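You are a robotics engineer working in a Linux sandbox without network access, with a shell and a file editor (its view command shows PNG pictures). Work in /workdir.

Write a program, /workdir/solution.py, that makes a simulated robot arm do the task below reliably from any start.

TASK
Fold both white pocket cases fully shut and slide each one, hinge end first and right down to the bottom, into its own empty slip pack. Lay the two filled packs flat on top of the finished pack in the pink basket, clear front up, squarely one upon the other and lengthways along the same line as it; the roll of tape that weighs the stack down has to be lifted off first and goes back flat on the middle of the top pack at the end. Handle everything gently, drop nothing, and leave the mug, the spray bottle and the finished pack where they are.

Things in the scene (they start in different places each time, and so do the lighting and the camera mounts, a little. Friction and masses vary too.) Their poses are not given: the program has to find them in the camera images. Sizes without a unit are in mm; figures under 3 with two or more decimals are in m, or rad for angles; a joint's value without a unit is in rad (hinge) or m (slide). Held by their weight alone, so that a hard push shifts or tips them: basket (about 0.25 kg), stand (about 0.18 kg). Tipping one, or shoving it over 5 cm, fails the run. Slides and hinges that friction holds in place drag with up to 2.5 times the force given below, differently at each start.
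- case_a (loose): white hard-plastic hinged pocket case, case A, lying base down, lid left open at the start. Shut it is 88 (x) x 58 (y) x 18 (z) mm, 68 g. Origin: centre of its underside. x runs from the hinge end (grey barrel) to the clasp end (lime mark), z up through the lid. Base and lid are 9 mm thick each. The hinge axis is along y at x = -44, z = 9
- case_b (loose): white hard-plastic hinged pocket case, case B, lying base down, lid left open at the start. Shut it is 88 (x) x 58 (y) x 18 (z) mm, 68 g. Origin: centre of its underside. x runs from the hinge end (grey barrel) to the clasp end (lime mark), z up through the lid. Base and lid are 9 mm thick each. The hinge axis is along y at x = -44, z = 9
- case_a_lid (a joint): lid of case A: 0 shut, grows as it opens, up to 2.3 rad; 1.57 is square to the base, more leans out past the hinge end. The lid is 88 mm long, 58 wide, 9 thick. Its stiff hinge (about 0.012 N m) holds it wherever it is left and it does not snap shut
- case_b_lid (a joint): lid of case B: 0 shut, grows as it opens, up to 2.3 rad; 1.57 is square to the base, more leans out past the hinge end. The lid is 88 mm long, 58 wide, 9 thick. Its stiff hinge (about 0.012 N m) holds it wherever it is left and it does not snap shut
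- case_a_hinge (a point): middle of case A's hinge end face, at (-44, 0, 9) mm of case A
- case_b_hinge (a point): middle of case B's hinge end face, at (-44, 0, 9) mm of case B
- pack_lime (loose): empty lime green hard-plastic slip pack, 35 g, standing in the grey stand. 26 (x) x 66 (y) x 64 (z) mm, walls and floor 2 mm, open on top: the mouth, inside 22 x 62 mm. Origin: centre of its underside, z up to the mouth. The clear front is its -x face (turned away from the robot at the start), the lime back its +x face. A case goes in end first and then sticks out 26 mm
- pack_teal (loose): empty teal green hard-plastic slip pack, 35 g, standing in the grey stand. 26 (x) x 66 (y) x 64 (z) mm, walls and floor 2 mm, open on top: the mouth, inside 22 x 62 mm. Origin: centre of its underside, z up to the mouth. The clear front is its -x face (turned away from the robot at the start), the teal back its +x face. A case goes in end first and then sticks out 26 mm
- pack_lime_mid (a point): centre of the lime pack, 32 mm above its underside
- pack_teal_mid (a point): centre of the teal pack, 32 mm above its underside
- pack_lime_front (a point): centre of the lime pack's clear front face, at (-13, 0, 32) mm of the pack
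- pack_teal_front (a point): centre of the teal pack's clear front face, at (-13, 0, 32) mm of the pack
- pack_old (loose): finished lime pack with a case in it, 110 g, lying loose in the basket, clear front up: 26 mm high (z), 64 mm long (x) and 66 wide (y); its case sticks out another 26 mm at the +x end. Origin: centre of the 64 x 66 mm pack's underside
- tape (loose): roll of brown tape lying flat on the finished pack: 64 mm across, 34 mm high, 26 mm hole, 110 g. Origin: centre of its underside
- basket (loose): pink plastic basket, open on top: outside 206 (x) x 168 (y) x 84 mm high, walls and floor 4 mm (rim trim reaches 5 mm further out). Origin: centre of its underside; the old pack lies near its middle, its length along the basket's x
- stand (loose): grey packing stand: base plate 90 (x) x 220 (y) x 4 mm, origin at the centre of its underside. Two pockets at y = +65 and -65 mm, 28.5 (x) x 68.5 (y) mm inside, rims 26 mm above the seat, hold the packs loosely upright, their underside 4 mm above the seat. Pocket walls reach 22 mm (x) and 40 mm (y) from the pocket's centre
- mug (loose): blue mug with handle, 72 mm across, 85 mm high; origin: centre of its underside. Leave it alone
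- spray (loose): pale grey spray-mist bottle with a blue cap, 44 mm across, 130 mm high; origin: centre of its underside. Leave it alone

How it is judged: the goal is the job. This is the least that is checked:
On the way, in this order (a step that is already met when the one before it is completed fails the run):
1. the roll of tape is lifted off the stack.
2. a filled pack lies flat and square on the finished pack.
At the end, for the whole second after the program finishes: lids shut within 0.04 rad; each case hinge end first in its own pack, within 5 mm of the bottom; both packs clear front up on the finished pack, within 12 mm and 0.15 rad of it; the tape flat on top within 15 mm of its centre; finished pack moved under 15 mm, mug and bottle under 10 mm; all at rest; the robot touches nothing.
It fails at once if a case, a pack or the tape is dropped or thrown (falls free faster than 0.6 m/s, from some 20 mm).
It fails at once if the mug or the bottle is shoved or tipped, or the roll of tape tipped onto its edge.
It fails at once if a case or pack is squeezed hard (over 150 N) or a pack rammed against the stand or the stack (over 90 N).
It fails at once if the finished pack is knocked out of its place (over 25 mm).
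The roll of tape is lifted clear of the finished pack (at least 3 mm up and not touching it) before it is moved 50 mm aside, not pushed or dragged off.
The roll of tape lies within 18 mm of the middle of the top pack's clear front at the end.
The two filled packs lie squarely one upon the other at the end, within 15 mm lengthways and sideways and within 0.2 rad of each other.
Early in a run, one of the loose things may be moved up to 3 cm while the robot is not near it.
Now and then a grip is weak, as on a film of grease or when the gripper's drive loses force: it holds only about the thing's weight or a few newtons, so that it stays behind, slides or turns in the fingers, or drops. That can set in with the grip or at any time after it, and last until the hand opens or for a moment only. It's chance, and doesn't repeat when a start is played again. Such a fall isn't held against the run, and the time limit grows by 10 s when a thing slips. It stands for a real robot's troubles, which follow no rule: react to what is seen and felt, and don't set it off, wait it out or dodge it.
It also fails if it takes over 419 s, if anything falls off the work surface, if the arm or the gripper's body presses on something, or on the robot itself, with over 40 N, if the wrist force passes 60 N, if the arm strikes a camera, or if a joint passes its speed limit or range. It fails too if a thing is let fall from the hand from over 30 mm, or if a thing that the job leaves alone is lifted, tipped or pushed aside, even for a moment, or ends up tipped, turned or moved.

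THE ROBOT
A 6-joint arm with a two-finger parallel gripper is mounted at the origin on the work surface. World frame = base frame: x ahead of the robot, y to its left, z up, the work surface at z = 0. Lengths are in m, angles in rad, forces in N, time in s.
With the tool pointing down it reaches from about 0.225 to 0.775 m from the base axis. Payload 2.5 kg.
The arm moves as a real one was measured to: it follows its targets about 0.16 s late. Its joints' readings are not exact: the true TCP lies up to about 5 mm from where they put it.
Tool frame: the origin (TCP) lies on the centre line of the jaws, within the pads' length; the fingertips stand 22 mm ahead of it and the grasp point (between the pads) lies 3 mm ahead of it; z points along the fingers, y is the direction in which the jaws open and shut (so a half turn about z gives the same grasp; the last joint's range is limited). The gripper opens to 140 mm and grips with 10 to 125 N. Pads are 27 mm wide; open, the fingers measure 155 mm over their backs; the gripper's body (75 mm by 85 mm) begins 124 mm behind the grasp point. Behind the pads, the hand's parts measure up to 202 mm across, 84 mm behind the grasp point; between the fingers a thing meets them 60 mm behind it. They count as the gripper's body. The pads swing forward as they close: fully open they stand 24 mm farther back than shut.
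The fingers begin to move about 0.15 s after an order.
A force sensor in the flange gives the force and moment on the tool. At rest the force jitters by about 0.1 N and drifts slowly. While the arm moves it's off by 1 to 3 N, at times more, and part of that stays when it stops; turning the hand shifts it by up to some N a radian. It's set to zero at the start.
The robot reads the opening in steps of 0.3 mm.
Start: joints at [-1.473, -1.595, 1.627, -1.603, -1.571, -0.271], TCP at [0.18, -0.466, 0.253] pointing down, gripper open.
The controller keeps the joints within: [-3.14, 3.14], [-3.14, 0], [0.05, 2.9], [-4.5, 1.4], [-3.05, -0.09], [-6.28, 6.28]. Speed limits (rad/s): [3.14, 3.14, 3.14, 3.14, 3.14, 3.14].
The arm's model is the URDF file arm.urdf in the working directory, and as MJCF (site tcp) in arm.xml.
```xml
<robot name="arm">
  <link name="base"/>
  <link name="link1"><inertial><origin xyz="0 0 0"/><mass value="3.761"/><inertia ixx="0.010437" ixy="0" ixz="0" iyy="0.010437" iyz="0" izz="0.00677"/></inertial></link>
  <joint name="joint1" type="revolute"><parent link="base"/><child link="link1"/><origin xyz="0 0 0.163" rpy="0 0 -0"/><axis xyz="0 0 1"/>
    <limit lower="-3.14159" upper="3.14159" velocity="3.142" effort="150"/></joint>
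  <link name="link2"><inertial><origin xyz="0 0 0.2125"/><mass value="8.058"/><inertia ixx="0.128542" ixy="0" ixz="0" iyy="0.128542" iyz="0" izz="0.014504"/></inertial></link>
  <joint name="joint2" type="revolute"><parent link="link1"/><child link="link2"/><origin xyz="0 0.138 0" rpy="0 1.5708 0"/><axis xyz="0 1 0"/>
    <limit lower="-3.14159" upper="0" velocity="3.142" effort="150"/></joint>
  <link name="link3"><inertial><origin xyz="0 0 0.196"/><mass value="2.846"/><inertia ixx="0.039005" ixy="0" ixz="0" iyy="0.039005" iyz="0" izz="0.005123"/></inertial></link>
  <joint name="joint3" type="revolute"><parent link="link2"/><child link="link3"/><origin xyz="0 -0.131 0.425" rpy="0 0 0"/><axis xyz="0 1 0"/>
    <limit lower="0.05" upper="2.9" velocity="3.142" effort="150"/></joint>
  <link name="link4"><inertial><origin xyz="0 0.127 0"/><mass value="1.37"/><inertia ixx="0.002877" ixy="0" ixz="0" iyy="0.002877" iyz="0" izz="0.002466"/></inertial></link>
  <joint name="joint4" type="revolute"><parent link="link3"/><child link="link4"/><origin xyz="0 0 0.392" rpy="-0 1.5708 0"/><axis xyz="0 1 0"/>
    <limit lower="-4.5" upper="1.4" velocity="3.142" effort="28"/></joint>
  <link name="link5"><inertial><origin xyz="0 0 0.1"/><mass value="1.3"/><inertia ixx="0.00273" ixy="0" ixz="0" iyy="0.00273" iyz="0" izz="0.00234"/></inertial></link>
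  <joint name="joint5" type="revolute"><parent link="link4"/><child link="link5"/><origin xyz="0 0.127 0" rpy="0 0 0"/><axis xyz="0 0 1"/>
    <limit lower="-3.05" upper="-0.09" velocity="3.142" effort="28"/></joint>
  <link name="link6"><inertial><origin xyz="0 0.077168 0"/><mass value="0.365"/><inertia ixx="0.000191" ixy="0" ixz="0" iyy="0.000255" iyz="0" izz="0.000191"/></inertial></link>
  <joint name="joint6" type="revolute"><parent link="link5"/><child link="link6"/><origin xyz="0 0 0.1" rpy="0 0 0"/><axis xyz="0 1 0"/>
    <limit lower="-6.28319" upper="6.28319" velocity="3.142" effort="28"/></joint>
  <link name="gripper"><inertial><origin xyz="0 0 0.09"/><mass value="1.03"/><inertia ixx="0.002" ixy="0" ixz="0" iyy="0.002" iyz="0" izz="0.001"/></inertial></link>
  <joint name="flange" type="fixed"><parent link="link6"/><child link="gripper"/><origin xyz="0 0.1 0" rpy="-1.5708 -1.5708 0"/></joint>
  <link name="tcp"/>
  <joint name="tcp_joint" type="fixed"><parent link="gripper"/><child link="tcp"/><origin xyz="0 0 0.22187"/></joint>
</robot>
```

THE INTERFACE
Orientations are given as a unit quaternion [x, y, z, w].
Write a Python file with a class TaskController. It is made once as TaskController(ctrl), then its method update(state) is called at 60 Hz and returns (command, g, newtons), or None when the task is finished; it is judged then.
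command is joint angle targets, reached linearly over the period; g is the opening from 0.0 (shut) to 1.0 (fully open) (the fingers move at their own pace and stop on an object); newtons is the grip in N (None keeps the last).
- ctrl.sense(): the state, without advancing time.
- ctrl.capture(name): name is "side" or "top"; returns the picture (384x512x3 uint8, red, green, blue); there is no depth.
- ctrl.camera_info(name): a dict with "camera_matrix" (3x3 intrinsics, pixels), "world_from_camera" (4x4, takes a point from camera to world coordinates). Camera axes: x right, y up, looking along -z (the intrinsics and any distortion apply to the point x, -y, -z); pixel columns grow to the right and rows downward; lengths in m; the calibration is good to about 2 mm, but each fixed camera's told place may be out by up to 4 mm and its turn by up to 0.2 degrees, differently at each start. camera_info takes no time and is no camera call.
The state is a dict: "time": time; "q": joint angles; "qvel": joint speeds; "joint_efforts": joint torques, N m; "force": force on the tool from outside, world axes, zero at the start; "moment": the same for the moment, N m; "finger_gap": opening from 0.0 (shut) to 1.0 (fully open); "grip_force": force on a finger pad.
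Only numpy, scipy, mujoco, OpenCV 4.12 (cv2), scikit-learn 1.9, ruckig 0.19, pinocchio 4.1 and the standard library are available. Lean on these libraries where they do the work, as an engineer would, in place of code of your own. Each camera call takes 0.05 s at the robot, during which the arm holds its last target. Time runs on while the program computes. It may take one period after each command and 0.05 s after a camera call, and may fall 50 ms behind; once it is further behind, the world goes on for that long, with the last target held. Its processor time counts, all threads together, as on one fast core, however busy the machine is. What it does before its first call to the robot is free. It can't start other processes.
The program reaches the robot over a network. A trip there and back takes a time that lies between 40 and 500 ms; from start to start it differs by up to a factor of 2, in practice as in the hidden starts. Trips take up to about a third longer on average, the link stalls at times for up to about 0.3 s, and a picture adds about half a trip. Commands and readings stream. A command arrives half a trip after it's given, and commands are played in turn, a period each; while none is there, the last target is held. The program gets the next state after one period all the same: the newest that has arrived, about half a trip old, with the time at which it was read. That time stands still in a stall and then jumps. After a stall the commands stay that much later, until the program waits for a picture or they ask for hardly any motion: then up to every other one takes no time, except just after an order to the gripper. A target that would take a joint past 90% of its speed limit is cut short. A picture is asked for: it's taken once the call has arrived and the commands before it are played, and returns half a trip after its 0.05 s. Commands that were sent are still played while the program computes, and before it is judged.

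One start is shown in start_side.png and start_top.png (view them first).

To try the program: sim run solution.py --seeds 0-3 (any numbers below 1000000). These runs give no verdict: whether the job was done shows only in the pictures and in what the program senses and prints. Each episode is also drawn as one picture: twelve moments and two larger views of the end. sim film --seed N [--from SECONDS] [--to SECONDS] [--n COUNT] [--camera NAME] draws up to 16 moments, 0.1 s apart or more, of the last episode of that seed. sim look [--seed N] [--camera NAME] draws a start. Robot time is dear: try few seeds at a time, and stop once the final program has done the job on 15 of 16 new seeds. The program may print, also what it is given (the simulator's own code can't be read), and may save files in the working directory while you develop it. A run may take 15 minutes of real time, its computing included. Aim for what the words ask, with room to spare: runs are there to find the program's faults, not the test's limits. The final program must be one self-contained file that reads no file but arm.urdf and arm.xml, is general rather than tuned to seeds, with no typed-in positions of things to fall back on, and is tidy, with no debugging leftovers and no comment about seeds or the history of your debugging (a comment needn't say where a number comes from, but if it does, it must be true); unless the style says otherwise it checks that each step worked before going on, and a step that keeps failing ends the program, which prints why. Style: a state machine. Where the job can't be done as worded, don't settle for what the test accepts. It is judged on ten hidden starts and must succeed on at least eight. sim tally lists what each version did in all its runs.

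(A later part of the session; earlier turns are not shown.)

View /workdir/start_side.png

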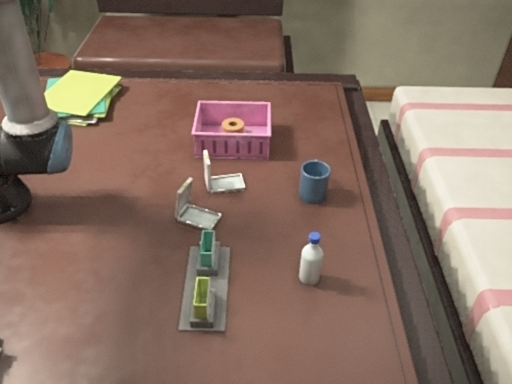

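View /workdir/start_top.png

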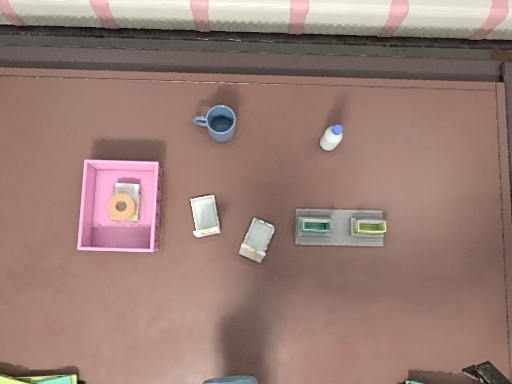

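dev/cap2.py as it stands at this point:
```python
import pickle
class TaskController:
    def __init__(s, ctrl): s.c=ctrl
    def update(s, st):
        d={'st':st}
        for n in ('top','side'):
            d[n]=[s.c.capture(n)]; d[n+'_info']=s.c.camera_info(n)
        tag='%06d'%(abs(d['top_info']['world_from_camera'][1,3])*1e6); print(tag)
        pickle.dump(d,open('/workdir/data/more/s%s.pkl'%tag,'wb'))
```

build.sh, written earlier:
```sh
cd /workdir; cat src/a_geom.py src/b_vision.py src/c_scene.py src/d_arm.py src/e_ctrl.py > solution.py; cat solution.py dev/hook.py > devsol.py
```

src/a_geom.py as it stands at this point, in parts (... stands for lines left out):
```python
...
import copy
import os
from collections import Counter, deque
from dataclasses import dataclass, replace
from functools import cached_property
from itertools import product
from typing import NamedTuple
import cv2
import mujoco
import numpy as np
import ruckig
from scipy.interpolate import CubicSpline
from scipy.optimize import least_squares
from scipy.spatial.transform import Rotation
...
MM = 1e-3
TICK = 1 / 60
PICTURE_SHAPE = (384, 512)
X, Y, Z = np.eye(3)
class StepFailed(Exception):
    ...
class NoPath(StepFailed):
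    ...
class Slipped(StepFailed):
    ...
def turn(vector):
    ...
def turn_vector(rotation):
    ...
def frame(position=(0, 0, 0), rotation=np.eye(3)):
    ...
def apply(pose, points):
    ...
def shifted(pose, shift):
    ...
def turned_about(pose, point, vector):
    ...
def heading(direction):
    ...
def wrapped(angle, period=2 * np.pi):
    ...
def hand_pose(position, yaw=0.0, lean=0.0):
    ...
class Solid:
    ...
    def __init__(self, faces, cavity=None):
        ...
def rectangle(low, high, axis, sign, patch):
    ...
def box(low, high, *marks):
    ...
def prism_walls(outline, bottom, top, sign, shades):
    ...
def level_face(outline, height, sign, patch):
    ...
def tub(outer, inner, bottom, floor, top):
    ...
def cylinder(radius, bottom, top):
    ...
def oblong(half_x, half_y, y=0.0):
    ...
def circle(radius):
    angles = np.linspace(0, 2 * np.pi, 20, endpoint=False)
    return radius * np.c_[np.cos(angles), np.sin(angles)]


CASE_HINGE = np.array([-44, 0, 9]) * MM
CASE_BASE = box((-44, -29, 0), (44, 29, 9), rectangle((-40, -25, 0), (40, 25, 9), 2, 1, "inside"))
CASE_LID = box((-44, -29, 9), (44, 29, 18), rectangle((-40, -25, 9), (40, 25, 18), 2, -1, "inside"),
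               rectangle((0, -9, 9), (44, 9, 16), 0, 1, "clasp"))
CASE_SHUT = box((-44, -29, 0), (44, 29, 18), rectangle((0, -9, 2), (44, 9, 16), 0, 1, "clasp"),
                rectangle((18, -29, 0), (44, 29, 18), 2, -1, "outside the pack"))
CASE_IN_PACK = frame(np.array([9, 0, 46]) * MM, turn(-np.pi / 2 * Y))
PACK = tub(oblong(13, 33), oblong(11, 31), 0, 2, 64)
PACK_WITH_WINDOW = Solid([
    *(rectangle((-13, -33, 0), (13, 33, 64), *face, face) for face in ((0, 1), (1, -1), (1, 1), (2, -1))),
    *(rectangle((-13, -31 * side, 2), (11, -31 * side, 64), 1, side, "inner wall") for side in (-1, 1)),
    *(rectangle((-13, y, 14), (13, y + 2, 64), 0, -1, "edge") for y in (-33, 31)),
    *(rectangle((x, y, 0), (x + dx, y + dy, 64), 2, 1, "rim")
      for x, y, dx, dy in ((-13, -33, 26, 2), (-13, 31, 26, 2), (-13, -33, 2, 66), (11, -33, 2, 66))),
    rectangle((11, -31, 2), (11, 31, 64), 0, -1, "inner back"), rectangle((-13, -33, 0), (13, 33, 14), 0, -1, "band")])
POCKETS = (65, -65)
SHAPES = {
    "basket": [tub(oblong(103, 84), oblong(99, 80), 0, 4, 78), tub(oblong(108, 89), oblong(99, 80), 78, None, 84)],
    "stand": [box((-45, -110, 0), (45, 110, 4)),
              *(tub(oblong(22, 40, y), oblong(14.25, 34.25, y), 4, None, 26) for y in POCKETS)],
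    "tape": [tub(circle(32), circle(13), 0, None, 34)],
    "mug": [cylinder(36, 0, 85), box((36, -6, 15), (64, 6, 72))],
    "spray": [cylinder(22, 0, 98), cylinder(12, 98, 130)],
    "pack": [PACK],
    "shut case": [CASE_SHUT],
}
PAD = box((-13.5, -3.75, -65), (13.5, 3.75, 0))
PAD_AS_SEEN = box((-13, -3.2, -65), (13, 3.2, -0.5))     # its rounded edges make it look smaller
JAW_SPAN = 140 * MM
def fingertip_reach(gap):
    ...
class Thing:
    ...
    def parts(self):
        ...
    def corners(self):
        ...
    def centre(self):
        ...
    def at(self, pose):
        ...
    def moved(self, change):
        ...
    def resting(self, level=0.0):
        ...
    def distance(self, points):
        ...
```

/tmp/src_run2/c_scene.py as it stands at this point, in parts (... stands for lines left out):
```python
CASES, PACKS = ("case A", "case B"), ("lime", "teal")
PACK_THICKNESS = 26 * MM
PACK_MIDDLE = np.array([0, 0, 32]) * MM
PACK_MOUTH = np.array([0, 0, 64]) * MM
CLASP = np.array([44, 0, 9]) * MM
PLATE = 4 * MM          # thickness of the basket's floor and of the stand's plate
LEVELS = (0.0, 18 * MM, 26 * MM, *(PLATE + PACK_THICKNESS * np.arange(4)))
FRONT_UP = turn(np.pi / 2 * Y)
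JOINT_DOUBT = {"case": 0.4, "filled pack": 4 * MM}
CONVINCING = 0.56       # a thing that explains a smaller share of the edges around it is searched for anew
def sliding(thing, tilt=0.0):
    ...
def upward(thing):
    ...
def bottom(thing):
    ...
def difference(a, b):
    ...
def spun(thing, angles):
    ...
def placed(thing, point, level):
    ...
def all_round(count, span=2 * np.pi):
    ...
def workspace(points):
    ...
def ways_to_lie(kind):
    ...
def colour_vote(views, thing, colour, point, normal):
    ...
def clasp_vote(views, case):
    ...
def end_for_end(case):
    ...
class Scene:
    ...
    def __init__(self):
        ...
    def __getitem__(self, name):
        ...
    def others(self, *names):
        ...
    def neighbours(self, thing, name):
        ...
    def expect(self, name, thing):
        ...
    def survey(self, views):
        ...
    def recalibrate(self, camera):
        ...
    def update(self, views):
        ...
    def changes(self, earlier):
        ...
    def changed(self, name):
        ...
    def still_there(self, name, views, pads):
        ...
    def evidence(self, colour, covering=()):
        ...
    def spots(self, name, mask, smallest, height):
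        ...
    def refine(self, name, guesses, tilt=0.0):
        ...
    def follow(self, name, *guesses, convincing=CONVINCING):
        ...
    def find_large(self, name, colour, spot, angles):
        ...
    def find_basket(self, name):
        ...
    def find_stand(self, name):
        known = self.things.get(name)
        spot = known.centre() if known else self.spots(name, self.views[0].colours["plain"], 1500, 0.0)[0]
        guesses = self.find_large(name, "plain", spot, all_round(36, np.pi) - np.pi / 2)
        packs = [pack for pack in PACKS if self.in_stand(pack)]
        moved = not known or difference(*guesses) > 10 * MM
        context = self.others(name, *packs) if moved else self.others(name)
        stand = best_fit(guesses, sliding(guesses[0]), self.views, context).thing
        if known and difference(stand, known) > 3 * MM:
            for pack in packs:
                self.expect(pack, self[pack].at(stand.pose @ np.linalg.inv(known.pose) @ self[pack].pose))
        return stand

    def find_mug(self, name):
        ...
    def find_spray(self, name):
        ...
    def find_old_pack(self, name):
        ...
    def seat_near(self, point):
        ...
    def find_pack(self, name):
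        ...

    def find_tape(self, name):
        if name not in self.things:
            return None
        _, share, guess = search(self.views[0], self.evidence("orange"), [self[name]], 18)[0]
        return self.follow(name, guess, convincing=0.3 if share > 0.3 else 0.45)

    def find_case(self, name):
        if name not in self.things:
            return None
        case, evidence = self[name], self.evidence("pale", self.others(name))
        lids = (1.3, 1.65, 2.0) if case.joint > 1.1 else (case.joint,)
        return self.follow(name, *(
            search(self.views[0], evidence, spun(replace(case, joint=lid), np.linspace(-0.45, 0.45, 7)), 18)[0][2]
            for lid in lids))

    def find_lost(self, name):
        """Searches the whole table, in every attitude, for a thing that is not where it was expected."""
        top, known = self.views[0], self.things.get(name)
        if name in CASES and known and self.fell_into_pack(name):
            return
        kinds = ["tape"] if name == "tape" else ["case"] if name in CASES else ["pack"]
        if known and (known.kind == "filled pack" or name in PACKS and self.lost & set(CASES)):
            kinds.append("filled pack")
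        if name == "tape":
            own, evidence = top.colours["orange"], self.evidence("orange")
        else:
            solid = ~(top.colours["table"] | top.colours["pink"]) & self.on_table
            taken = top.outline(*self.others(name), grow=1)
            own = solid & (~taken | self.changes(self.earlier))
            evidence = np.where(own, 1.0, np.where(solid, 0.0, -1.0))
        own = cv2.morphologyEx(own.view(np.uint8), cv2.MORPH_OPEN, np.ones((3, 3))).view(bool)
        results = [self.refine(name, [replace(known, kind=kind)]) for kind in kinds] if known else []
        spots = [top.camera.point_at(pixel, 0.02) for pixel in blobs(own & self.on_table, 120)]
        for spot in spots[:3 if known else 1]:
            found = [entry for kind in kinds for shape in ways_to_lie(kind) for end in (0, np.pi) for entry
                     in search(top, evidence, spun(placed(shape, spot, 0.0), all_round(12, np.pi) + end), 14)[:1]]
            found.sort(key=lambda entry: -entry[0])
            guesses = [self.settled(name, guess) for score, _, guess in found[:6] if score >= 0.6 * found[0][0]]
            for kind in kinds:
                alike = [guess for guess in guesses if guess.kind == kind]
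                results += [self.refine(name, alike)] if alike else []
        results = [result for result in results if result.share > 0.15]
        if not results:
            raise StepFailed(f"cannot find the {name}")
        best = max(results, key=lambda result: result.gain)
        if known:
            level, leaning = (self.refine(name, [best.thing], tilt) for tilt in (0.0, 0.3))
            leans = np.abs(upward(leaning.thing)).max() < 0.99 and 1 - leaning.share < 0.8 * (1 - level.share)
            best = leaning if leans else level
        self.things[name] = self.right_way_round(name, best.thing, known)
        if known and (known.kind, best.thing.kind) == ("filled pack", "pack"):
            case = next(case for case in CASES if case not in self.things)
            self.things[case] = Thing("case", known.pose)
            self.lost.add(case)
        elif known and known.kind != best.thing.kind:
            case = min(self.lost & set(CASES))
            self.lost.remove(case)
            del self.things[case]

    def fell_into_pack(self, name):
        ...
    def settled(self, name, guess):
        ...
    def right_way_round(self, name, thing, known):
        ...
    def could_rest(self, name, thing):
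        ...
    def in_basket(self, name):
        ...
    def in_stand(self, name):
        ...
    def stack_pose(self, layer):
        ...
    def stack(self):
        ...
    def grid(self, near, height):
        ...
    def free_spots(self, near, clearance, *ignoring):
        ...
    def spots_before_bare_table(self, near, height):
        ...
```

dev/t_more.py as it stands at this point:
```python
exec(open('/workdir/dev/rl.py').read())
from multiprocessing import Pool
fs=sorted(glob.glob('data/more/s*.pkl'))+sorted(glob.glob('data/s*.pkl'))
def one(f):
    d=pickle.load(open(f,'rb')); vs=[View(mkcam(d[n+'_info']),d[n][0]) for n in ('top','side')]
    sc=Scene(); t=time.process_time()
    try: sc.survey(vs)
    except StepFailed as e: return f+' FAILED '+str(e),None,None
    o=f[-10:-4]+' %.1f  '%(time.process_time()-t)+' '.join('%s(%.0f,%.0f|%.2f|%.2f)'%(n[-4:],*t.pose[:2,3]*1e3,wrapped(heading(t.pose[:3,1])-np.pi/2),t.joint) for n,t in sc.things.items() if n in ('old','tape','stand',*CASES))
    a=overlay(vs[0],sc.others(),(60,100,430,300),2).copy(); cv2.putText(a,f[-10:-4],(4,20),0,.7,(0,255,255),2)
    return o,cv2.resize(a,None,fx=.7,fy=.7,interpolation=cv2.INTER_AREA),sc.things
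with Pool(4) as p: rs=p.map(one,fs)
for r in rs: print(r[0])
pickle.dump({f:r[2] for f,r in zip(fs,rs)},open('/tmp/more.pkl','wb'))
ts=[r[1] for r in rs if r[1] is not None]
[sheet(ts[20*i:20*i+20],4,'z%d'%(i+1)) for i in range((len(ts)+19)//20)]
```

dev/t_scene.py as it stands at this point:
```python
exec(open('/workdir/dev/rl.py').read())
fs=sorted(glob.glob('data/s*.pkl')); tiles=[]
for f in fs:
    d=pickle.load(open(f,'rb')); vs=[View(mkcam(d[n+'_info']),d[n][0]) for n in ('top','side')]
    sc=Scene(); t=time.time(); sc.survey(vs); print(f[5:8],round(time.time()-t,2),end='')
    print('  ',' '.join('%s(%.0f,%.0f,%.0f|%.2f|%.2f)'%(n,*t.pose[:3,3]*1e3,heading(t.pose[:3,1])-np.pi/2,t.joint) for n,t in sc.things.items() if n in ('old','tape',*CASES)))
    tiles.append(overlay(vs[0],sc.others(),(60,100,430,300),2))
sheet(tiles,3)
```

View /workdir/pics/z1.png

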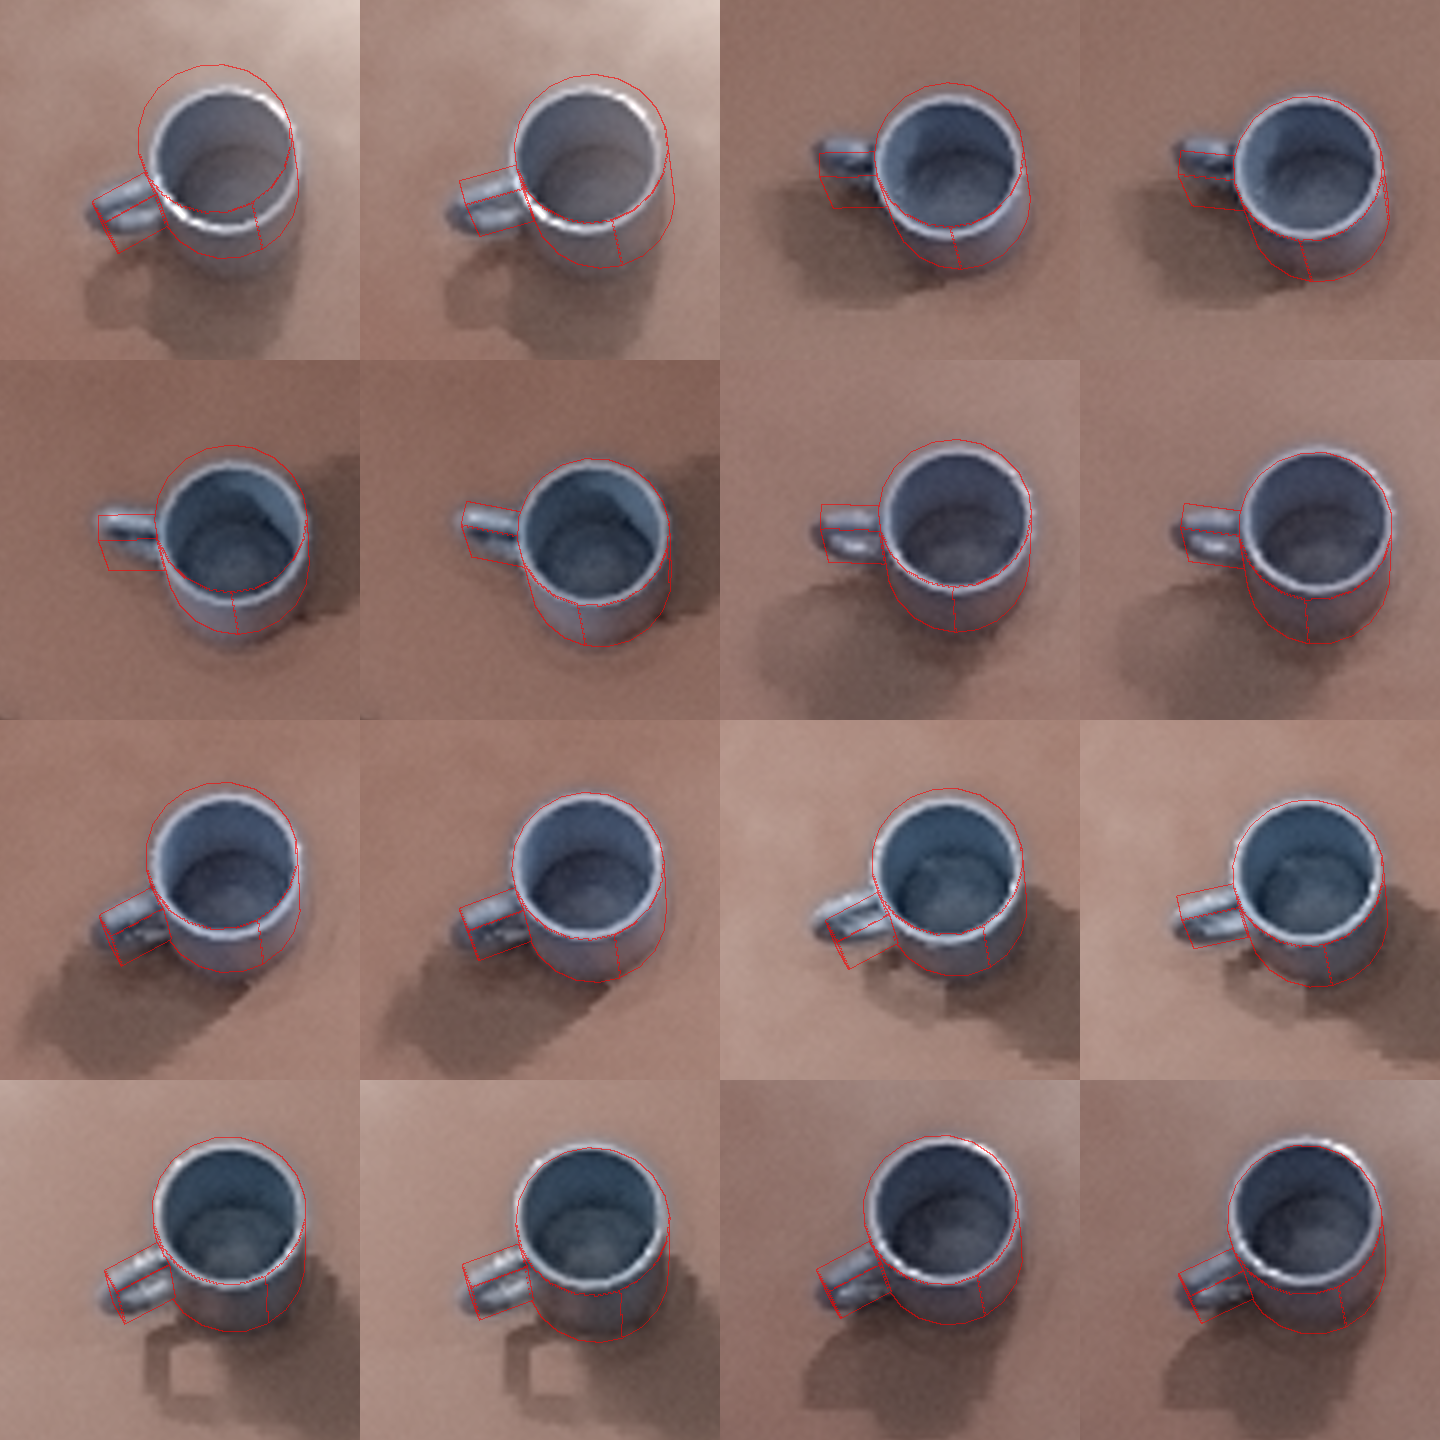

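```bash
cd /workdir && sed -i 's/box((36, -6, 15), (64, 6, 72))/box((36, -6, 15), (68, 6, 72))/' src/a_geom.py && sh build.sh && cat dev/replay.py && mkdir -p data/old && mv data/more/*.pkl data/old/ && sim run dev/cap2.py --seeds 300-331 > cap2.log 2>&1; T=$(ls data/more | sed 's/s//;s/.pkl//'); OMP_NUM_THREADS=1 python dev/t_more.py | head -32 | cut -c1-170;  OMP_NUM_THREADS=1 python dev/dry.py $T | cut -c1-250
```

```text
exec(open('/workdir/dev/rl.py').read())
shots,log=load(sys.argv[1]); lost=sys.argv[2]=='lost'
ob=Scene.refine
def bf(s,name,*a,**k):
    r=ob(s,name,*a,**k); print('%s %.2f'%(name,r[2]),end='; '); return r
Scene.refine=bf
prev=None
for i,s in enumerate(shots):
    if 'before' not in s or 'held' in s or i==0: continue
    if len(sys.argv)<=3 or str(i) in sys.argv[3:]:
        sc=Scene(); sc.things=things(s,'before'); sc.views=views(prev or s); t=time.time()
        if lost: sc.lost={n for n,th in sc.things.items() if prev and n in things(prev) and (difference(th,things(prev)[n])>.01 if th.kind==things(prev)[n].kind else True)}
        print(i,sc.lost,end=' ')
        try: sc.update(views(s))
        except StepFailed as e: print('FAIL',e)
        ref=things(s)
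        print('\n    %.1fs'%(time.time()-t),{n:(round(difference(th,ref[n])*1e3,1) if n in ref and th.kind==ref[n].kind else th.kind) for n,th in sc.things.items() if n not in ('mug','spray')})
    prev=s
000126 2.2  tand(558,-250|0.04|0.00) old(539,300|-0.01|0.00) se A(524,87|-0.15|1.35) se B(533,-53|0.16|1.47) tape(574,301|-2.36|0.00)
000548 2.5  tand(570,-236|-0.19|0.00) old(511,312|-0.02|0.00) se A(479,-36|0.30|1.92) se B(507,99|0.09|1.70) tape(546,312|0.33|0.00)
000850 2.7  tand(526,-262|-0.01|0.00) old(528,320|-0.07|0.00) se A(519,-51|-0.13|1.77) se B(518,103|0.30|1.40) tape(558,314|0.95|0.00)
001369 2.8  tand(540,-244|0.15|0.00) old(533,317|0.01|0.00) se A(557,95|-0.08|1.44) se B(483,-35|0.12|1.57) tape(564,322|0.26|0.00)
001675 2.4  tand(572,-258|0.01|0.00) old(515,297|0.00|0.00) se A(524,-48|-0.25|1.95) se B(493,90|0.29|1.50) tape(544,297|-1.88|0.00)
002142 2.8  tand(535,-244|0.13|0.00) old(523,289|-0.01|0.00) se A(494,99|0.10|1.78) se B(483,-43|0.07|1.56) tape(553,287|-0.02|0.00)
002189 2.9  tand(539,-260|-0.15|0.00) old(532,308|0.01|0.00) se A(501,113|-0.06|1.53) se B(507,-29|0.23|1.43) tape(561,310|-2.88|0.00)
003406 2.1  tand(541,-255|-0.07|0.00) old(512,298|0.12|0.00) se A(544,112|-0.26|1.87) se B(489,-46|-0.16|1.59) tape(543,301|0.52|0.00)
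004103 2.4  tand(570,-252|0.13|0.00) old(532,298|0.15|0.00) se A(492,101|0.14|1.97) se B(500,-37|-0.02|1.39) tape(563,298|0.79|0.00)
004448 3.0  tand(556,-266|0.04|0.00) old(542,309|-0.08|0.00) se A(494,-45|0.36|1.42) se B(497,112|0.06|1.35) tape(577,309|-0.06|0.00)
004679 2.4  tand(544,-250|0.02|0.00) old(522,307|-0.01|0.00) se A(524,94|-0.05|1.31) se B(562,-37|-0.14|1.62) tape(558,311|0.00|0.00)
004683 2.9  tand(527,-259|0.12|0.00) old(553,310|-0.09|0.00) se A(540,-58|-0.06|1.69) se B(556,95|0.14|1.39) tape(582,307|0.52|0.00)
004701 3.6  tand(566,-267|0.05|0.00) old(540,283|0.06|0.00) se A(513,-36|0.33|1.36) se B(541,100|0.38|1.42) tape(570,287|0.79|0.00)
007530 3.0  tand(547,-245|-0.06|0.00) old(537,303|-0.02|0.00) se A(552,-33|0.33|1.96) se B(519,95|0.38|1.31) tape(568,304|-2.62|0.00)
007670 3.2  tand(549,-253|-0.07|0.00) old(513,282|0.18|0.00) se A(484,-41|-0.01|1.65) se B(506,105|0.16|1.36) tape(544,285|0.26|0.00)
007783 2.8  tand(573,-251|-0.01|0.00) old(520,290|-0.05|0.00) se A(480,81|-0.15|1.34) se B(544,-52|0.02|1.36) tape(553,292|-3.14|0.00)
007891 2.3  tand(529,-260|-0.12|0.00) old(515,302|0.14|0.00) se A(521,111|0.18|1.90) se B(544,-59|0.12|1.38) tape(545,307|0.26|0.00)
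008076 2.4  tand(559,-247|0.20|0.00) old(542,307|0.10|0.00) se A(546,101|-0.29|1.93) se B(552,-51|0.36|1.76) tape(574,308|0.00|0.00)
009172 2.6  tand(531,-268|0.14|0.00) old(527,289|-0.02|0.00) se A(559,-33|-0.22|1.99) se B(524,97|0.30|1.64) tape(556,289|0.05|0.00)
009885 2.2  tand(538,-247|0.17|0.00) old(536,298|0.02|0.00) se A(524,-26|0.07|1.70) se B(519,118|0.32|1.67) tape(564,301|0.26|0.00)
009947 2.0  tand(575,-264|-0.01|0.00) old(536,296|0.06|0.00) se A(515,-34|-0.36|1.92) se B(532,103|-0.37|1.80) tape(571,303|1.31|0.00)
009991 2.0  tand(565,-244|-0.16|0.00) old(519,280|-0.01|0.00) se A(566,109|-0.22|1.90) se B(535,-42|-0.32|1.36) tape(555,278|0.26|0.00)
011696 2.1  tand(528,-273|0.05|0.00) old(522,284|0.01|0.00) se A(495,99|0.23|1.95) se B(553,-42|-0.34|1.88) tape(554,284|0.79|0.00)
013420 2.0  tand(551,-245|0.10|0.00) old(527,282|0.04|0.00) se A(529,-44|0.13|1.67) se B(542,87|0.34|1.50) tape(556,285|0.00|0.00)
014966 2.4  tand(569,-243|0.18|0.00) old(537,299|0.08|0.00) se A(516,-41|0.28|1.98) se B(478,89|-0.03|1.51) tape(568,304|-1.83|0.00)
015726 1.8  tand(533,-245|0.08|0.00) old(544,290|0.12|0.00) se A(540,-49|0.15|1.84) se B(556,106|0.36|1.34) tape(576,294|-2.88|0.00)
017356 2.1  tand(542,-245|-0.00|0.00) old(531,293|0.03|0.00) se A(528,100|0.32|1.97) se B(506,-39|-0.22|1.76) tape(566,294|0.25|0.00)
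017392 3.9  tand(556,-248|0.06|0.00) old(532,280|-0.06|0.00) se A(503,-52|-0.37|1.97) se B(491,97|-0.20|1.75) tape(564,282|-2.79|0.00)
022156 2.8  tand(576,-262|-0.08|0.00) old(512,303|-0.00|0.00) se A(532,91|0.28|1.86) se B(517,-33|0.17|1.56) tape(543,300|0.52|0.00)
024752 2.0  tand(553,-255|0.01|0.00) old(530,308|0.07|0.00) se A(549,89|-0.18|1.68) se B(522,-40|0.27|1.66) tape(561,306|-2.62|0.00)
026226 4.2  tand(534,-260|0.12|0.00) old(522,288|-0.10|0.00) se A(532,-61|-0.12|1.71) se B(513,101|-0.20|1.40) tape(558,289|-3.14|0.00)
026732 2.1  tand(529,-273|-0.07|0.00) old(541,281|0.04|0.00) se A(535,89|0.06|1.72) se B(526,-46|0.27|1.54) tape(576,286|0.00|0.00)
000126 7.3s et 0.59 ug 0.34 me 0.74 al 0.73 pe 0.73  A 0.70  B 0.72 | mug moved 16 case B moved 5 | t 144 done {'mug': 23, 'spray': 45, 'cam': 566, 'basket': 11, 'old': 3} []
000548 5.7s et 0.63 ug 0.33 me 0.69 al 0.69 pe 0.51  A 0.74  B 0.81 | mug moved 7 | t 148 done {'mug': 52, 'spray': 33, 'cam': 519, 'basket': 17, 'old': 3} []
000850 7.3s et 0.66 ug 0.24 me 0.76 al 0.69 pe 0.70  A 0.73  B 0.79 |  | t 143 done {'mug': 48, 'spray': 63, 'cam': 550, 'basket': 16, 'old': 3} []
001369 8.0s et 0.59 ug 0.30 me 0.65 al 0.59 pe 0.43  A 0.77  B 0.83 | case B moved 10 | t 142 done {'mug': 20, 'spray': 58, 'cam': 537, 'basket': 12, 'old': 3} []
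001675 5.1s et 0.59 ug 0.31 me 0.75 al 0.76 pe 0.69  A 0.64  B 0.76 |  | t 146 done {'mug': 54, 'spray': 33, 'cam': 547, 'basket': 14, 'old': 3} []
002142 6.8s et 0.59 ug 0.24 me 0.70 al 0.68 pe 0.68  A 0.75  B 0.76 |  | t 143 done {'mug': 64, 'spray': 79, 'cam': 556, 'basket': 7, 'old': 3} []
002189 5.6s et 0.69 ug 0.32 me 0.68 al 0.63 pe 0.50  A 0.87  B 0.84 | mug moved 8 | t 143 done {'mug': 36, 'spray': 55, 'cam': 528, 'basket': 6, 'old': 3} []
003406 6.2s et 0.67 ug 0.24 me 0.68 al 0.71 pe 0.53  A 0.75  B 0.65 |  | t 146 done {'mug': 28, 'spray': 49, 'cam': 538, 'basket': 17, 'old': 3} []
004103 6.0s et 0.69 ug 0.34 me 0.78 al 0.69 pe 0.45  A 0.85  B 0.85 | mug moved 11 | t 143 done {'mug': 73, 'spray': 42, 'cam': 551, 'basket': 16, 'old': 3} []
004448 7.2s et 0.64 ug 0.25 me 0.72 al 0.72 pe 0.76  A 0.75  B 0.76 | mug moved 6 | t 141 done {'mug': 65, 'spray': 34, 'cam': 555, 'basket': 17, 'old': 3} []
004679 6.3s et 0.62 ug 0.23 me 0.75 al 0.77 pe 0.57  A 0.79  B 0.73 | mug moved 5 | t 148 done {'mug': 40, 'spray': 58, 'cam': 573, 'basket': 12, 'old': 3} []
004683 5.6s et 0.62 ug 0.29 me 0.74 al 0.63 pe 0.46  A 0.85  B 0.83 |  | t 145 done {'mug': 35, 'spray': 74, 'cam': 544, 'basket': 16, 'old': 3} []
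004701 5.6s et 0.64 ug 0.21 me 0.75 al 0.76 pe 0.60  A 0.85  B 0.84 | mug moved 14 | t 149 done {'mug': 60, 'spray': 43, 'cam': 558, 'basket': 12, 'old': 3} ['lay out case B']
007530 5.6s et 0.63 ug 0.30 me 0.68 al 0.72 pe 0.68  A 0.73  B 0.80 | case B moved 8 | t 145 done {'mug': 22, 'spray': 55, 'cam': 570, 'basket': 4, 'old': 3} []
007670 6.2s et 0.67 ug 0.32 me 0.68 al 0.65 pe 0.73  A 0.64  B 0.74 | mug moved 6 | t 145 done {'mug': 57, 'spray': 46, 'cam': 556, 'basket': 6, 'old': 3} []
007783 8.0s et 0.63 ug 0.35 me 0.66 al 0.70 pe 0.72  A 0.65  B 0.61 | mug moved 6 | t 145 done {'mug': 44, 'spray': 20, 'cam': 541, 'basket': 8, 'old': 3} []
007891 5.4s et 0.60 ug 0.30 me 0.64 al 0.69 pe 0.43  A 0.81  B 0.79 |  | t 148 done {'mug': 60, 'spray': 58, 'cam': 515, 'basket': 16, 'old': 3} []
008076 6.6s et 0.63 ug 0.35 me 0.71 al 0.68 pe 0.42  A 0.83  B 0.85 |  | t 147 done {'mug': 30, 'spray': 41, 'cam': 549, 'basket': 4, 'old': 3} []
009172 5.1s et 0.64 ug 0.23 me 0.72 al 0.75 pe 0.62  A 0.74  B 0.79 |  | t 145 done {'mug': 53, 'spray': 82, 'cam': 565, 'basket': 4, 'old': 3} []
009885 5.9s et 0.66 ug 0.31 me 0.67 al 0.65 pe 0.50  A 0.80  B 0.82 |  | t 150 done {'mug': 47, 'spray': 62, 'cam': 568, 'basket': 4, 'old': 3} ['lay out case B']
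009947 5.3s et 0.62 ug 0.31 me 0.66 al 0.72 pe 0.57  A 0.77  B 0.80 |  | t 147 done {'mug': 33, 'spray': 40, 'cam': 537, 'basket': 8, 'old': 3} []
009991 6.4s et 0.63 ug 0.37 me 0.63 al 0.59 pe 0.65  A 0.70  B 0.72 |  | t 149 done {'mug': 27, 'spray': 34, 'cam': 545, 'basket': 13, 'old': 3} []
011696 5.3s et 0.67 ug 0.34 me 0.75 al 0.72 pe 0.48  A 0.85  B 0.83 |  | t 145 done {'mug': 47, 'spray': 70, 'cam': 533, 'basket': 5, 'old': 3} []
013420 7.0s et 0.65 ug 0.27 me 0.73 al 0.64 pe 0.41  A 0.73  B 0.86 | mug moved 12 | t 144 done {'mug': 43, 'spray': 64, 'cam': 564, 'basket': 6, 'old': 3} []
014966 6.9s et 0.68 ug 0.20 me 0.71 al 0.64 pe 0.64  A 0.75  B 0.77 | mug moved 8 | t 144 done {'mug': 55, 'spray': 22, 'cam': 561, 'basket': 6, 'old': 3} []
015726 4.8s et 0.60 ug 0.34 me 0.66 al 0.67 pe 0.46  A 0.83  B 0.84 | mug moved 11 | t 152 done {'mug': 38, 'spray': 65, 'cam': 552, 'basket': 7, 'old': 3} ['lay out case B']
017356 5.6s et 0.65 ug 0.28 me 0.68 al 0.69 pe 0.72  A 0.71  B 0.68 |  | t 145 done {'mug': 40, 'spray': 65, 'cam': 533, 'basket': 4, 'old': 3} []
017392 7.0s et 0.67 ug 0.18 me 0.71 al 0.73 pe 0.63  A 0.76  B 0.74 | mug moved 19 | t 144 done {'mug': 59, 'spray': 53, 'cam': 569, 'basket': 15, 'old': 3} []
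022156 7.6s et 0.64 ug 0.34 me 0.68 al 0.70 pe 0.46  A 0.84  B 0.87 |  | t 147 done {'mug': 54, 'spray': 37, 'cam': 532, 'basket': 16, 'old': 3} []
024752 6.0s et 0.61 ug 0.33 me 0.80 al 0.78 pe 0.48  A 0.78  B 0.77 |  | t 144 done {'mug': 27, 'spray': 50, 'cam': 546, 'basket': 16, 'old': 3} []
026226 6.1s et 0.64 ug 0.32 me 0.70 al 0.63 pe 0.56  A 0.73  B 0.62 |  | t 142 done {'mug': 35, 'spray': 52, 'cam': 554, 'basket': 17, 'old': 3} []
026732 6.9s et 0.65 ug 0.29 me 0.66 al 0.67 pe 0.73  A 0.66  B 0.66 | mug moved 8 | t 144 done {'mug': 22, 'spray': 60, 'cam': 522, 'basket': 10, 'old': 3} []
```

```bash
cd /workdir && for t in 006874 013586 004355 014085; do (OMP_NUM_THREADS=1 python dev/replay.py $t no > /tmp/rp_$t.txt 2>&1 &) ; done; sleep 75; for t in 006874 013586 004355 014085; do echo == $t; grep -i -E "fail|Error" /tmp/rp_$t.txt; grep -o "tape 0\.[0-9]*" /tmp/rp_$t.txt | tr '\n' ' '; echo; grep -o "'[a-zA-Z ]*': np.float64([0-9.]*)" /tmp/rp_$t.txt | awk -F'[()]' '$2>1.5' | tr '\n' ' '; echo; done; awk 'length>120' solution.py; md5sum solution.py; (time sim run solution.py --seeds 104-107) > fin2.log 2>&1; cut -c1-160 fin2.log
```

```text
== 006874
tape 0.71 tape 0.78 tape 0.78 tape 0.78 tape 0.78 tape 0.78 tape 0.77 tape 0.78 tape 0.78 tape 0.78 tape 0.78 tape 0.78 tape 0.77 tape 0.76 

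== 013586
tape 0.72 tape 0.73 tape 0.73 tape 0.84 tape 0.84 tape 0.84 tape 0.84 tape 0.84 tape 0.84 tape 0.84 tape 0.71 

== 004355
tape 0.53 tape 0.81 tape 0.82 tape 0.82 tape 0.82 tape 0.83 tape 0.83 tape 0.82 tape 0.83 tape 0.83 tape 0.60 

== 014085
tape 0.66 tape 0.89 tape 0.89 tape 0.89 tape 0.89 tape 0.89 tape 0.89 tape 0.89 tape 0.89 tape 0.89 tape 0.89 tape 0.70 

0fbcd3a85baeec2f192de0559cd57268  solution.py
seed 104: ran (291.28 s, 28.02 s of it while the program computed)
  peaks (forces smoothed over 0.04 s; joint_speed as a share of its limit): {'wrist_N': 11.36, 'joint_speed': 0.48}
  printed:
       0.0 s  calibrate
      28.9 s  lift tape
      50.7 s    down, +0.2 mm from the expected height
      55.9 s  fold lid case A
      68.5 s  press lid case A
      76.4 s    lid down, +0.5 mm from the expected height
      80.0 s  fold lid case B
      90.7 s  press lid case B
      98.5 s    lid down, +0.3 mm from the expected height
     102.1 s  insert case A lime
     128.9 s    down, +2.4 mm from the expected height
     133.9 s  insert case B teal
     157.9 s    down, +2.9 mm from the expected height
     162.7 s  lay out lime
     183.8 s    down, +0.3 mm from the expected height
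     189.2 s  stack pack lime
     207.8 s    down, +0.5 mm from the expected height
     213.2 s  lay out teal
     236.2 s    down, +0.1 mm from the expected height
     241.5 s  stack pack teal
     259.1 s    down, +0.5 mm from the expected height
     264.4 s  replace tape
     282.8 s    down, +0.5 mm from the expected height
     287.5 s  done
seed 105: ran (300.88 s, 25.69 s of it while the program computed)
  peaks (forces smoothed over 0.04 s; joint_speed as a share of its limit): {'wrist_N': 8.04, 'joint_speed': 0.48}
  printed:
       0.0 s  calibrate
      26.6 s  lift tape
      47.3 s    down, +1.2 mm from the expected height
      52.6 s  fold lid case A
      63.9 s  press lid case A
      71.5 s    lid down, +0.0 mm from the expected height
      74.7 s  fold lid case B
      84.9 s  press lid case B
      92.7 s    lid down, +0.0 mm from the expected height
      96.0 s  insert case A lime
     119.9 s    down, +0.5 mm from the expected height
     124.5 s  insert case B teal
     149.1 s    down, +0.6 mm from the expected height
     153.5 s  lay out lime
     177.6 s    down, +1.0 mm from the expected height
     182.7 s  stack pack lime
     201.7 s    down, +0.4 mm from the expected height
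     207.9 s  lay out teal
     231.0 s    down, +2.4 mm from the expected height
     236.3 s  stack pack teal
     244.0 s    seen 15 mm from where it was gripped
     244.0 s  'stack pack teal' failed: the grip has gone weak
     244.0 s  put down
     249.4 s  stack pack teal
     266.8 s    down, +0.4 mm from the expected height
     272.9 s  replace tape
     292.0 s    down, +0.4 mm from the expected height
     296.8 s  done
seed 106: stopped at 68.11 s: the arm or the gripper's body pressed on something with over 40 N (gripper body on case_a_lid_c4) (68.11 s, 18.0 s of it while the
  peaks (forces smoothed over 0.04 s; joint_speed as a share of its limit): {'wrist_N': 43.64, 'joint_speed': 0.47}
  printed:
       0.0 s  calibrate
      27.9 s  lift tape
      58.3 s    down, +0.1 mm from the expected height
      63.0 s  press lid case A
seed 107: ran (279.67 s, 24.28 s of it while the program computed)
  peaks (forces smoothed over 0.04 s; joint_speed as a share of its limit): {'wrist_N': 12.58, 'joint_speed': 0.48}
  printed:
       0.0 s  calibrate
      27.5 s  lift tape
      48.8 s    down, -0.0 mm from the expected height
      53.6 s  fold lid case A
      65.7 s  press lid case A
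      72.8 s    lid down, +0.6 mm from the expected height
      76.3 s  fold lid case B
      87.3 s  press lid case B
      94.6 s    lid down, +0.4 mm from the expected height
      98.1 s  insert case A lime
     123.4 s    down, +2.0 mm from the expected height
     127.8 s  insert case B teal
     152.5 s    down, +1.4 mm from the expected height
     156.9 s  lay out lime
     176.6 s    down, +1.5 mm from the expected height
     181.9 s  stack pack lime
     199.3 s    down, +0.5 mm from the expected height
     205.5 s  lay out teal
     226.5 s    down, +1.4 mm from the expected height
     231.7 s  stack pack teal
     249.1 s    down, +0.5 mm from the expected height
     255.1 s  replace tape
     271.5 s    down, +0.7 mm from the expected height
     276.1 s  done
seed 104 drawn, picture: /workdir/pics/film_133_104.png
seed 105 drawn, picture: /workdir/pics/film_133_105.png
seed 106 drawn, picture: /workdir/pics/film_133_106.png
seed 107 drawn, picture: /workdir/pics/film_133_107.png
4 run

real	7m3.775s
user	0m0.041s
sys	0m0.009s
```

```bash
cd /workdir && md5sum solution.py; sim film --seed 106 --from 0 --to 68 --n 16 --camera top
```

View /workdir/pics/film_133_106.png

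```text
0fbcd3a85baeec2f192de0559cd57268  solution.py
picture: /workdir/pics/part_1_106.png
```

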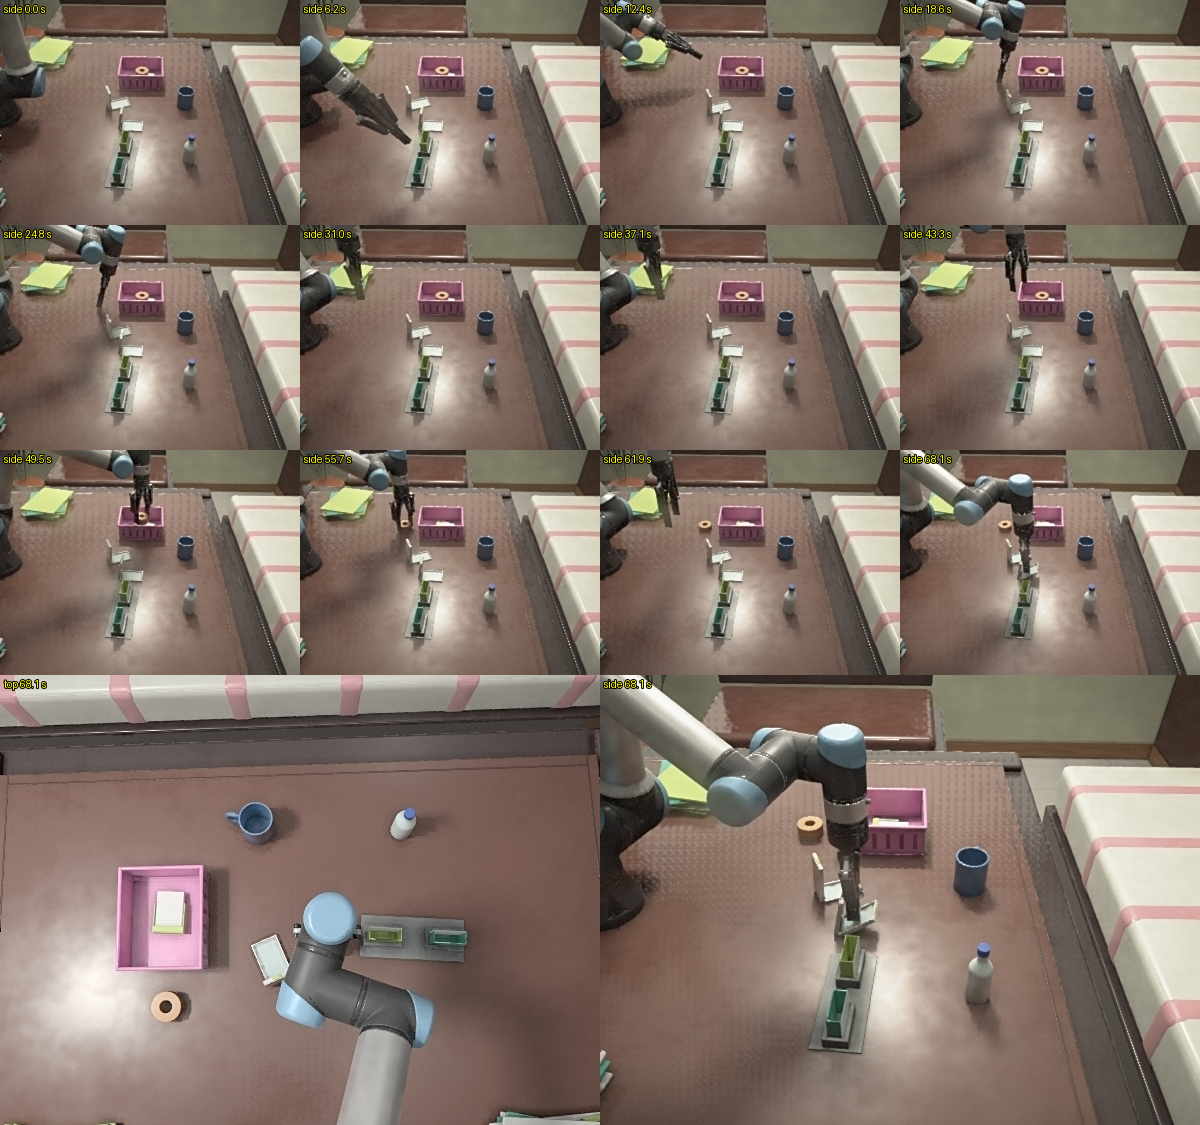

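```bash
cd /workdir && (cat devsol.py; cat <<'EOF'
_Dev = TaskController
class TaskController(_Dev):
    def lift_tape(self):
        return (None,)
        yield
EOF
) > dev/early.py && cp dev/early.py early.py && sim run early.py --seeds 106 | cut -c1-420; rm early.py
```

```text
seed 106: ran (38.64 s, 12.64 s of it while the program computed)
  peaks (forces smoothed over 0.04 s; joint_speed as a share of its limit): {'wrist_N': 11.62, 'joint_speed': 0.45}
  printed:
    tag 024821
       0.0 s  calibrate
              [0] 5.8s basket 0.46 (578,278,60); mug 0.31 (787,105,43); lime 0.66 (533,-178,36); teal 0.76 (522,-307,36); case A 0.07 (427,419,28|1.798); case B 0.82 (465,74,29|1.529); tape 0.54 (584,271,47)
              [5] 18.8s basket 0.65 (579,281,60); mug 0.30 (787,105,43); lime 0.55 (534,-176,36); teal 0.73 (523,-306,36); tape 0.73 (584,272,47); case A 0.07 (448,409,28|1.239); case B 0.71 (472,52,29|1.526); case A 0.05 (426,422,28|1.811); case A 0.03 (423,422,28|1.704); case A 0.52 (550,-56,19|0.512); case A 0.07 (490,56,23|0.695); case A 0.54 (550,-56,20|0.513); case A 0.60 (551,-57,15|0.518)
      27.7 s  lift tape
seed 106 drawn, picture: /workdir/pics/film_134_106.png
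1 run
```

```bash
cd /workdir && python - <<'EOF'
exec(open('dev/ed.py').read())
c='c_scene.py'
between(c,'    def find_case(self, name):','    def find_lost(self, name):','''    def open_cases(self, name, spot):
        """Guesses for an open case near a spot.  From above its ends look alike; the lime mark tells them apart."""
        top, evidence = self.views[0], self.evidence("pale", self.others(name))
        shapes = [placed(Thing("case", np.eye(4), lid), spot, 0.0) for lid in OPEN_LIDS]
        guesses = [search(top, evidence, spun(shape, all_round(20, np.pi) + end), 18)[0][2]
                   for shape in shapes for end in (-np.pi / 2, np.pi / 2)]
        return [guess for guess in guesses if clasp_mark_near(top, guess)] or guesses

    def find_case(self, name):
        top, case = self.views[0], self.things.get(name)
        if not case:
            spots = self.spots(name, top.colours["pale"] & ~top.outline(*self.others(), grow=3), 300, 0.02)
            fits = (self.refine(name, self.open_cases(name, spot)) for spot in spots)
            return next((seen.thing for seen in fits if seen.share > CONVINCING), None)
        if case.joint > 1.1:
            return self.follow(name, *self.open_cases(name, case.centre()))
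        guesses = spun(case, np.linspace(-0.45, 0.45, 7))
        return self.follow(name, search(top, self.evidence("pale", self.others(name)), guesses, 18)[0][2])

''')
sub(c,'for spot in spots[:3 if known else 1]:','for spot in spots[:4]:')
sub(c,'''            for kind in kinds:
                alike =''','''            guesses += self.open_cases(name, spot) if name in CASES else []
            for kind in kinds:
                alike =''')
sub(c,'''        known = self.things.get(name)
        spot = known.centre() if known else self.spots(name, self.views[0].colours["plain"], 1500, 0.0)[0]
''','''        top, known = self.views[0], self.things.get(name)
        beside_basket = ~top.outline(self["basket"], grow=3)
        spot = known.centre() if known else np.mean([
            self.spots(f"{pack} pack", top.colours[pack] & beside_basket, 30, 0.04)[0] for pack in PACKS], axis=0)
''')
EOF
sh build.sh; mv data/old/*.pkl data/more/; (sim run dev/cap2.py --seeds 106; sim run dev/cap2.py --seeds 332-395) > cap2.log 2>&1; ls data/more | wc -l
cat > dev/t_all.py <<'EOF'
exec(open('/workdir/dev/rl.py').read())
from multiprocessing import Pool
fs=sorted(glob.glob('data/more/s*.pkl'))+sorted(glob.glob('data/s*.pkl'))
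def one(f):
    d=pickle.load(open(f,'rb')); vs=[View(mkcam(d[n+'_info']),d[n][0]) for n in ('top','side')]
    sc=Scene(); t=time.process_time(); sh=[]; orf=sc.refine
    def rf(n,*a,**k):
        r=orf(n,*a,**k); sh.append((n,round(float(r.share),2))); return r
    sc.refine=rf
    try: sc.survey(vs)
    except StepFailed as e: return f[-10:-4],'FAILED '+str(e),None,None
    h=lambda n:wrapped(heading(sc[n].pose[:3,1])-np.pi/2); bad=[]
    for n in CASES:
        x,y,z=sc[n].pose[:3,3]
        if abs(h(n))>.45 or not 1.2<sc[n].joint<2.1 or not .46<x<.58 or not -.08<y<.135 or abs(z)>1e-4: bad.append((n,x,y,h(n),sc[n].joint))
    if abs(h('stand'))>.23 or abs(h('old'))>.3 or np.linalg.norm((sc['tape'].centre()-apply(sc['old'].pose,PACK_MIDDLE))[:2])>.009 or abs(sc['tape'].pose[2,3]-.03)>1e-3: bad.append('stand/old/tape')
    if not all(sc.in_stand(p) for p in PACKS) or difference(sc['lime'],sc['teal'])<.1: bad.append('packs')
    if not (.72<sc['mug'].pose[0,3]<.83 and .7<sc['spray'].pose[0,3]<.83 and sc['spray'].pose[1,3]<-.1): bad.append(('mug/spray',sc['mug'].pose[:2,3],sc['spray'].pose[:2,3]))
    return f[-10:-4],bad,sh,time.process_time()-t
with Pool(4) as p: rs=p.map(one,fs)
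for t,bad,sh,dt in rs:
    if bad or len(sh)!=7: print(t,bad,sh,dt)
print(len(rs),'time',np.percentile([r[3] for r in rs if r[3]],(50,100)))
for n in ('basket','lime','teal','case A','case B','tape'): print(n,np.sort([max(s for k,s in r[2] if k==n) for r in rs if r[2]])[:6])
EOF
OMP_NUM_THREADS=1 python dev/t_all.py
```

```text
161
024821 [] [('basket', 0.46), ('mug', 0.31), ('lime', 0.68), ('teal', 0.74), ('case A', 0.07), ('case A', 0.83), ('case B', 0.07), ('case B', 0.87), ('tape', 0.54)] 6.8018472069999945
173 time [2.37108419 6.80184721]
basket [0.41 0.42 0.43 0.43 0.44 0.44]
lime [0.43 0.53 0.56 0.57 0.57 0.58]
teal [0.44 0.49 0.54 0.54 0.55 0.55]
case A [0.67 0.68 0.71 0.72 0.72 0.73]
case B [0.69 0.69 0.71 0.72 0.72 0.74]
tape [0.34 0.37 0.37 0.38 0.38 0.39]
```

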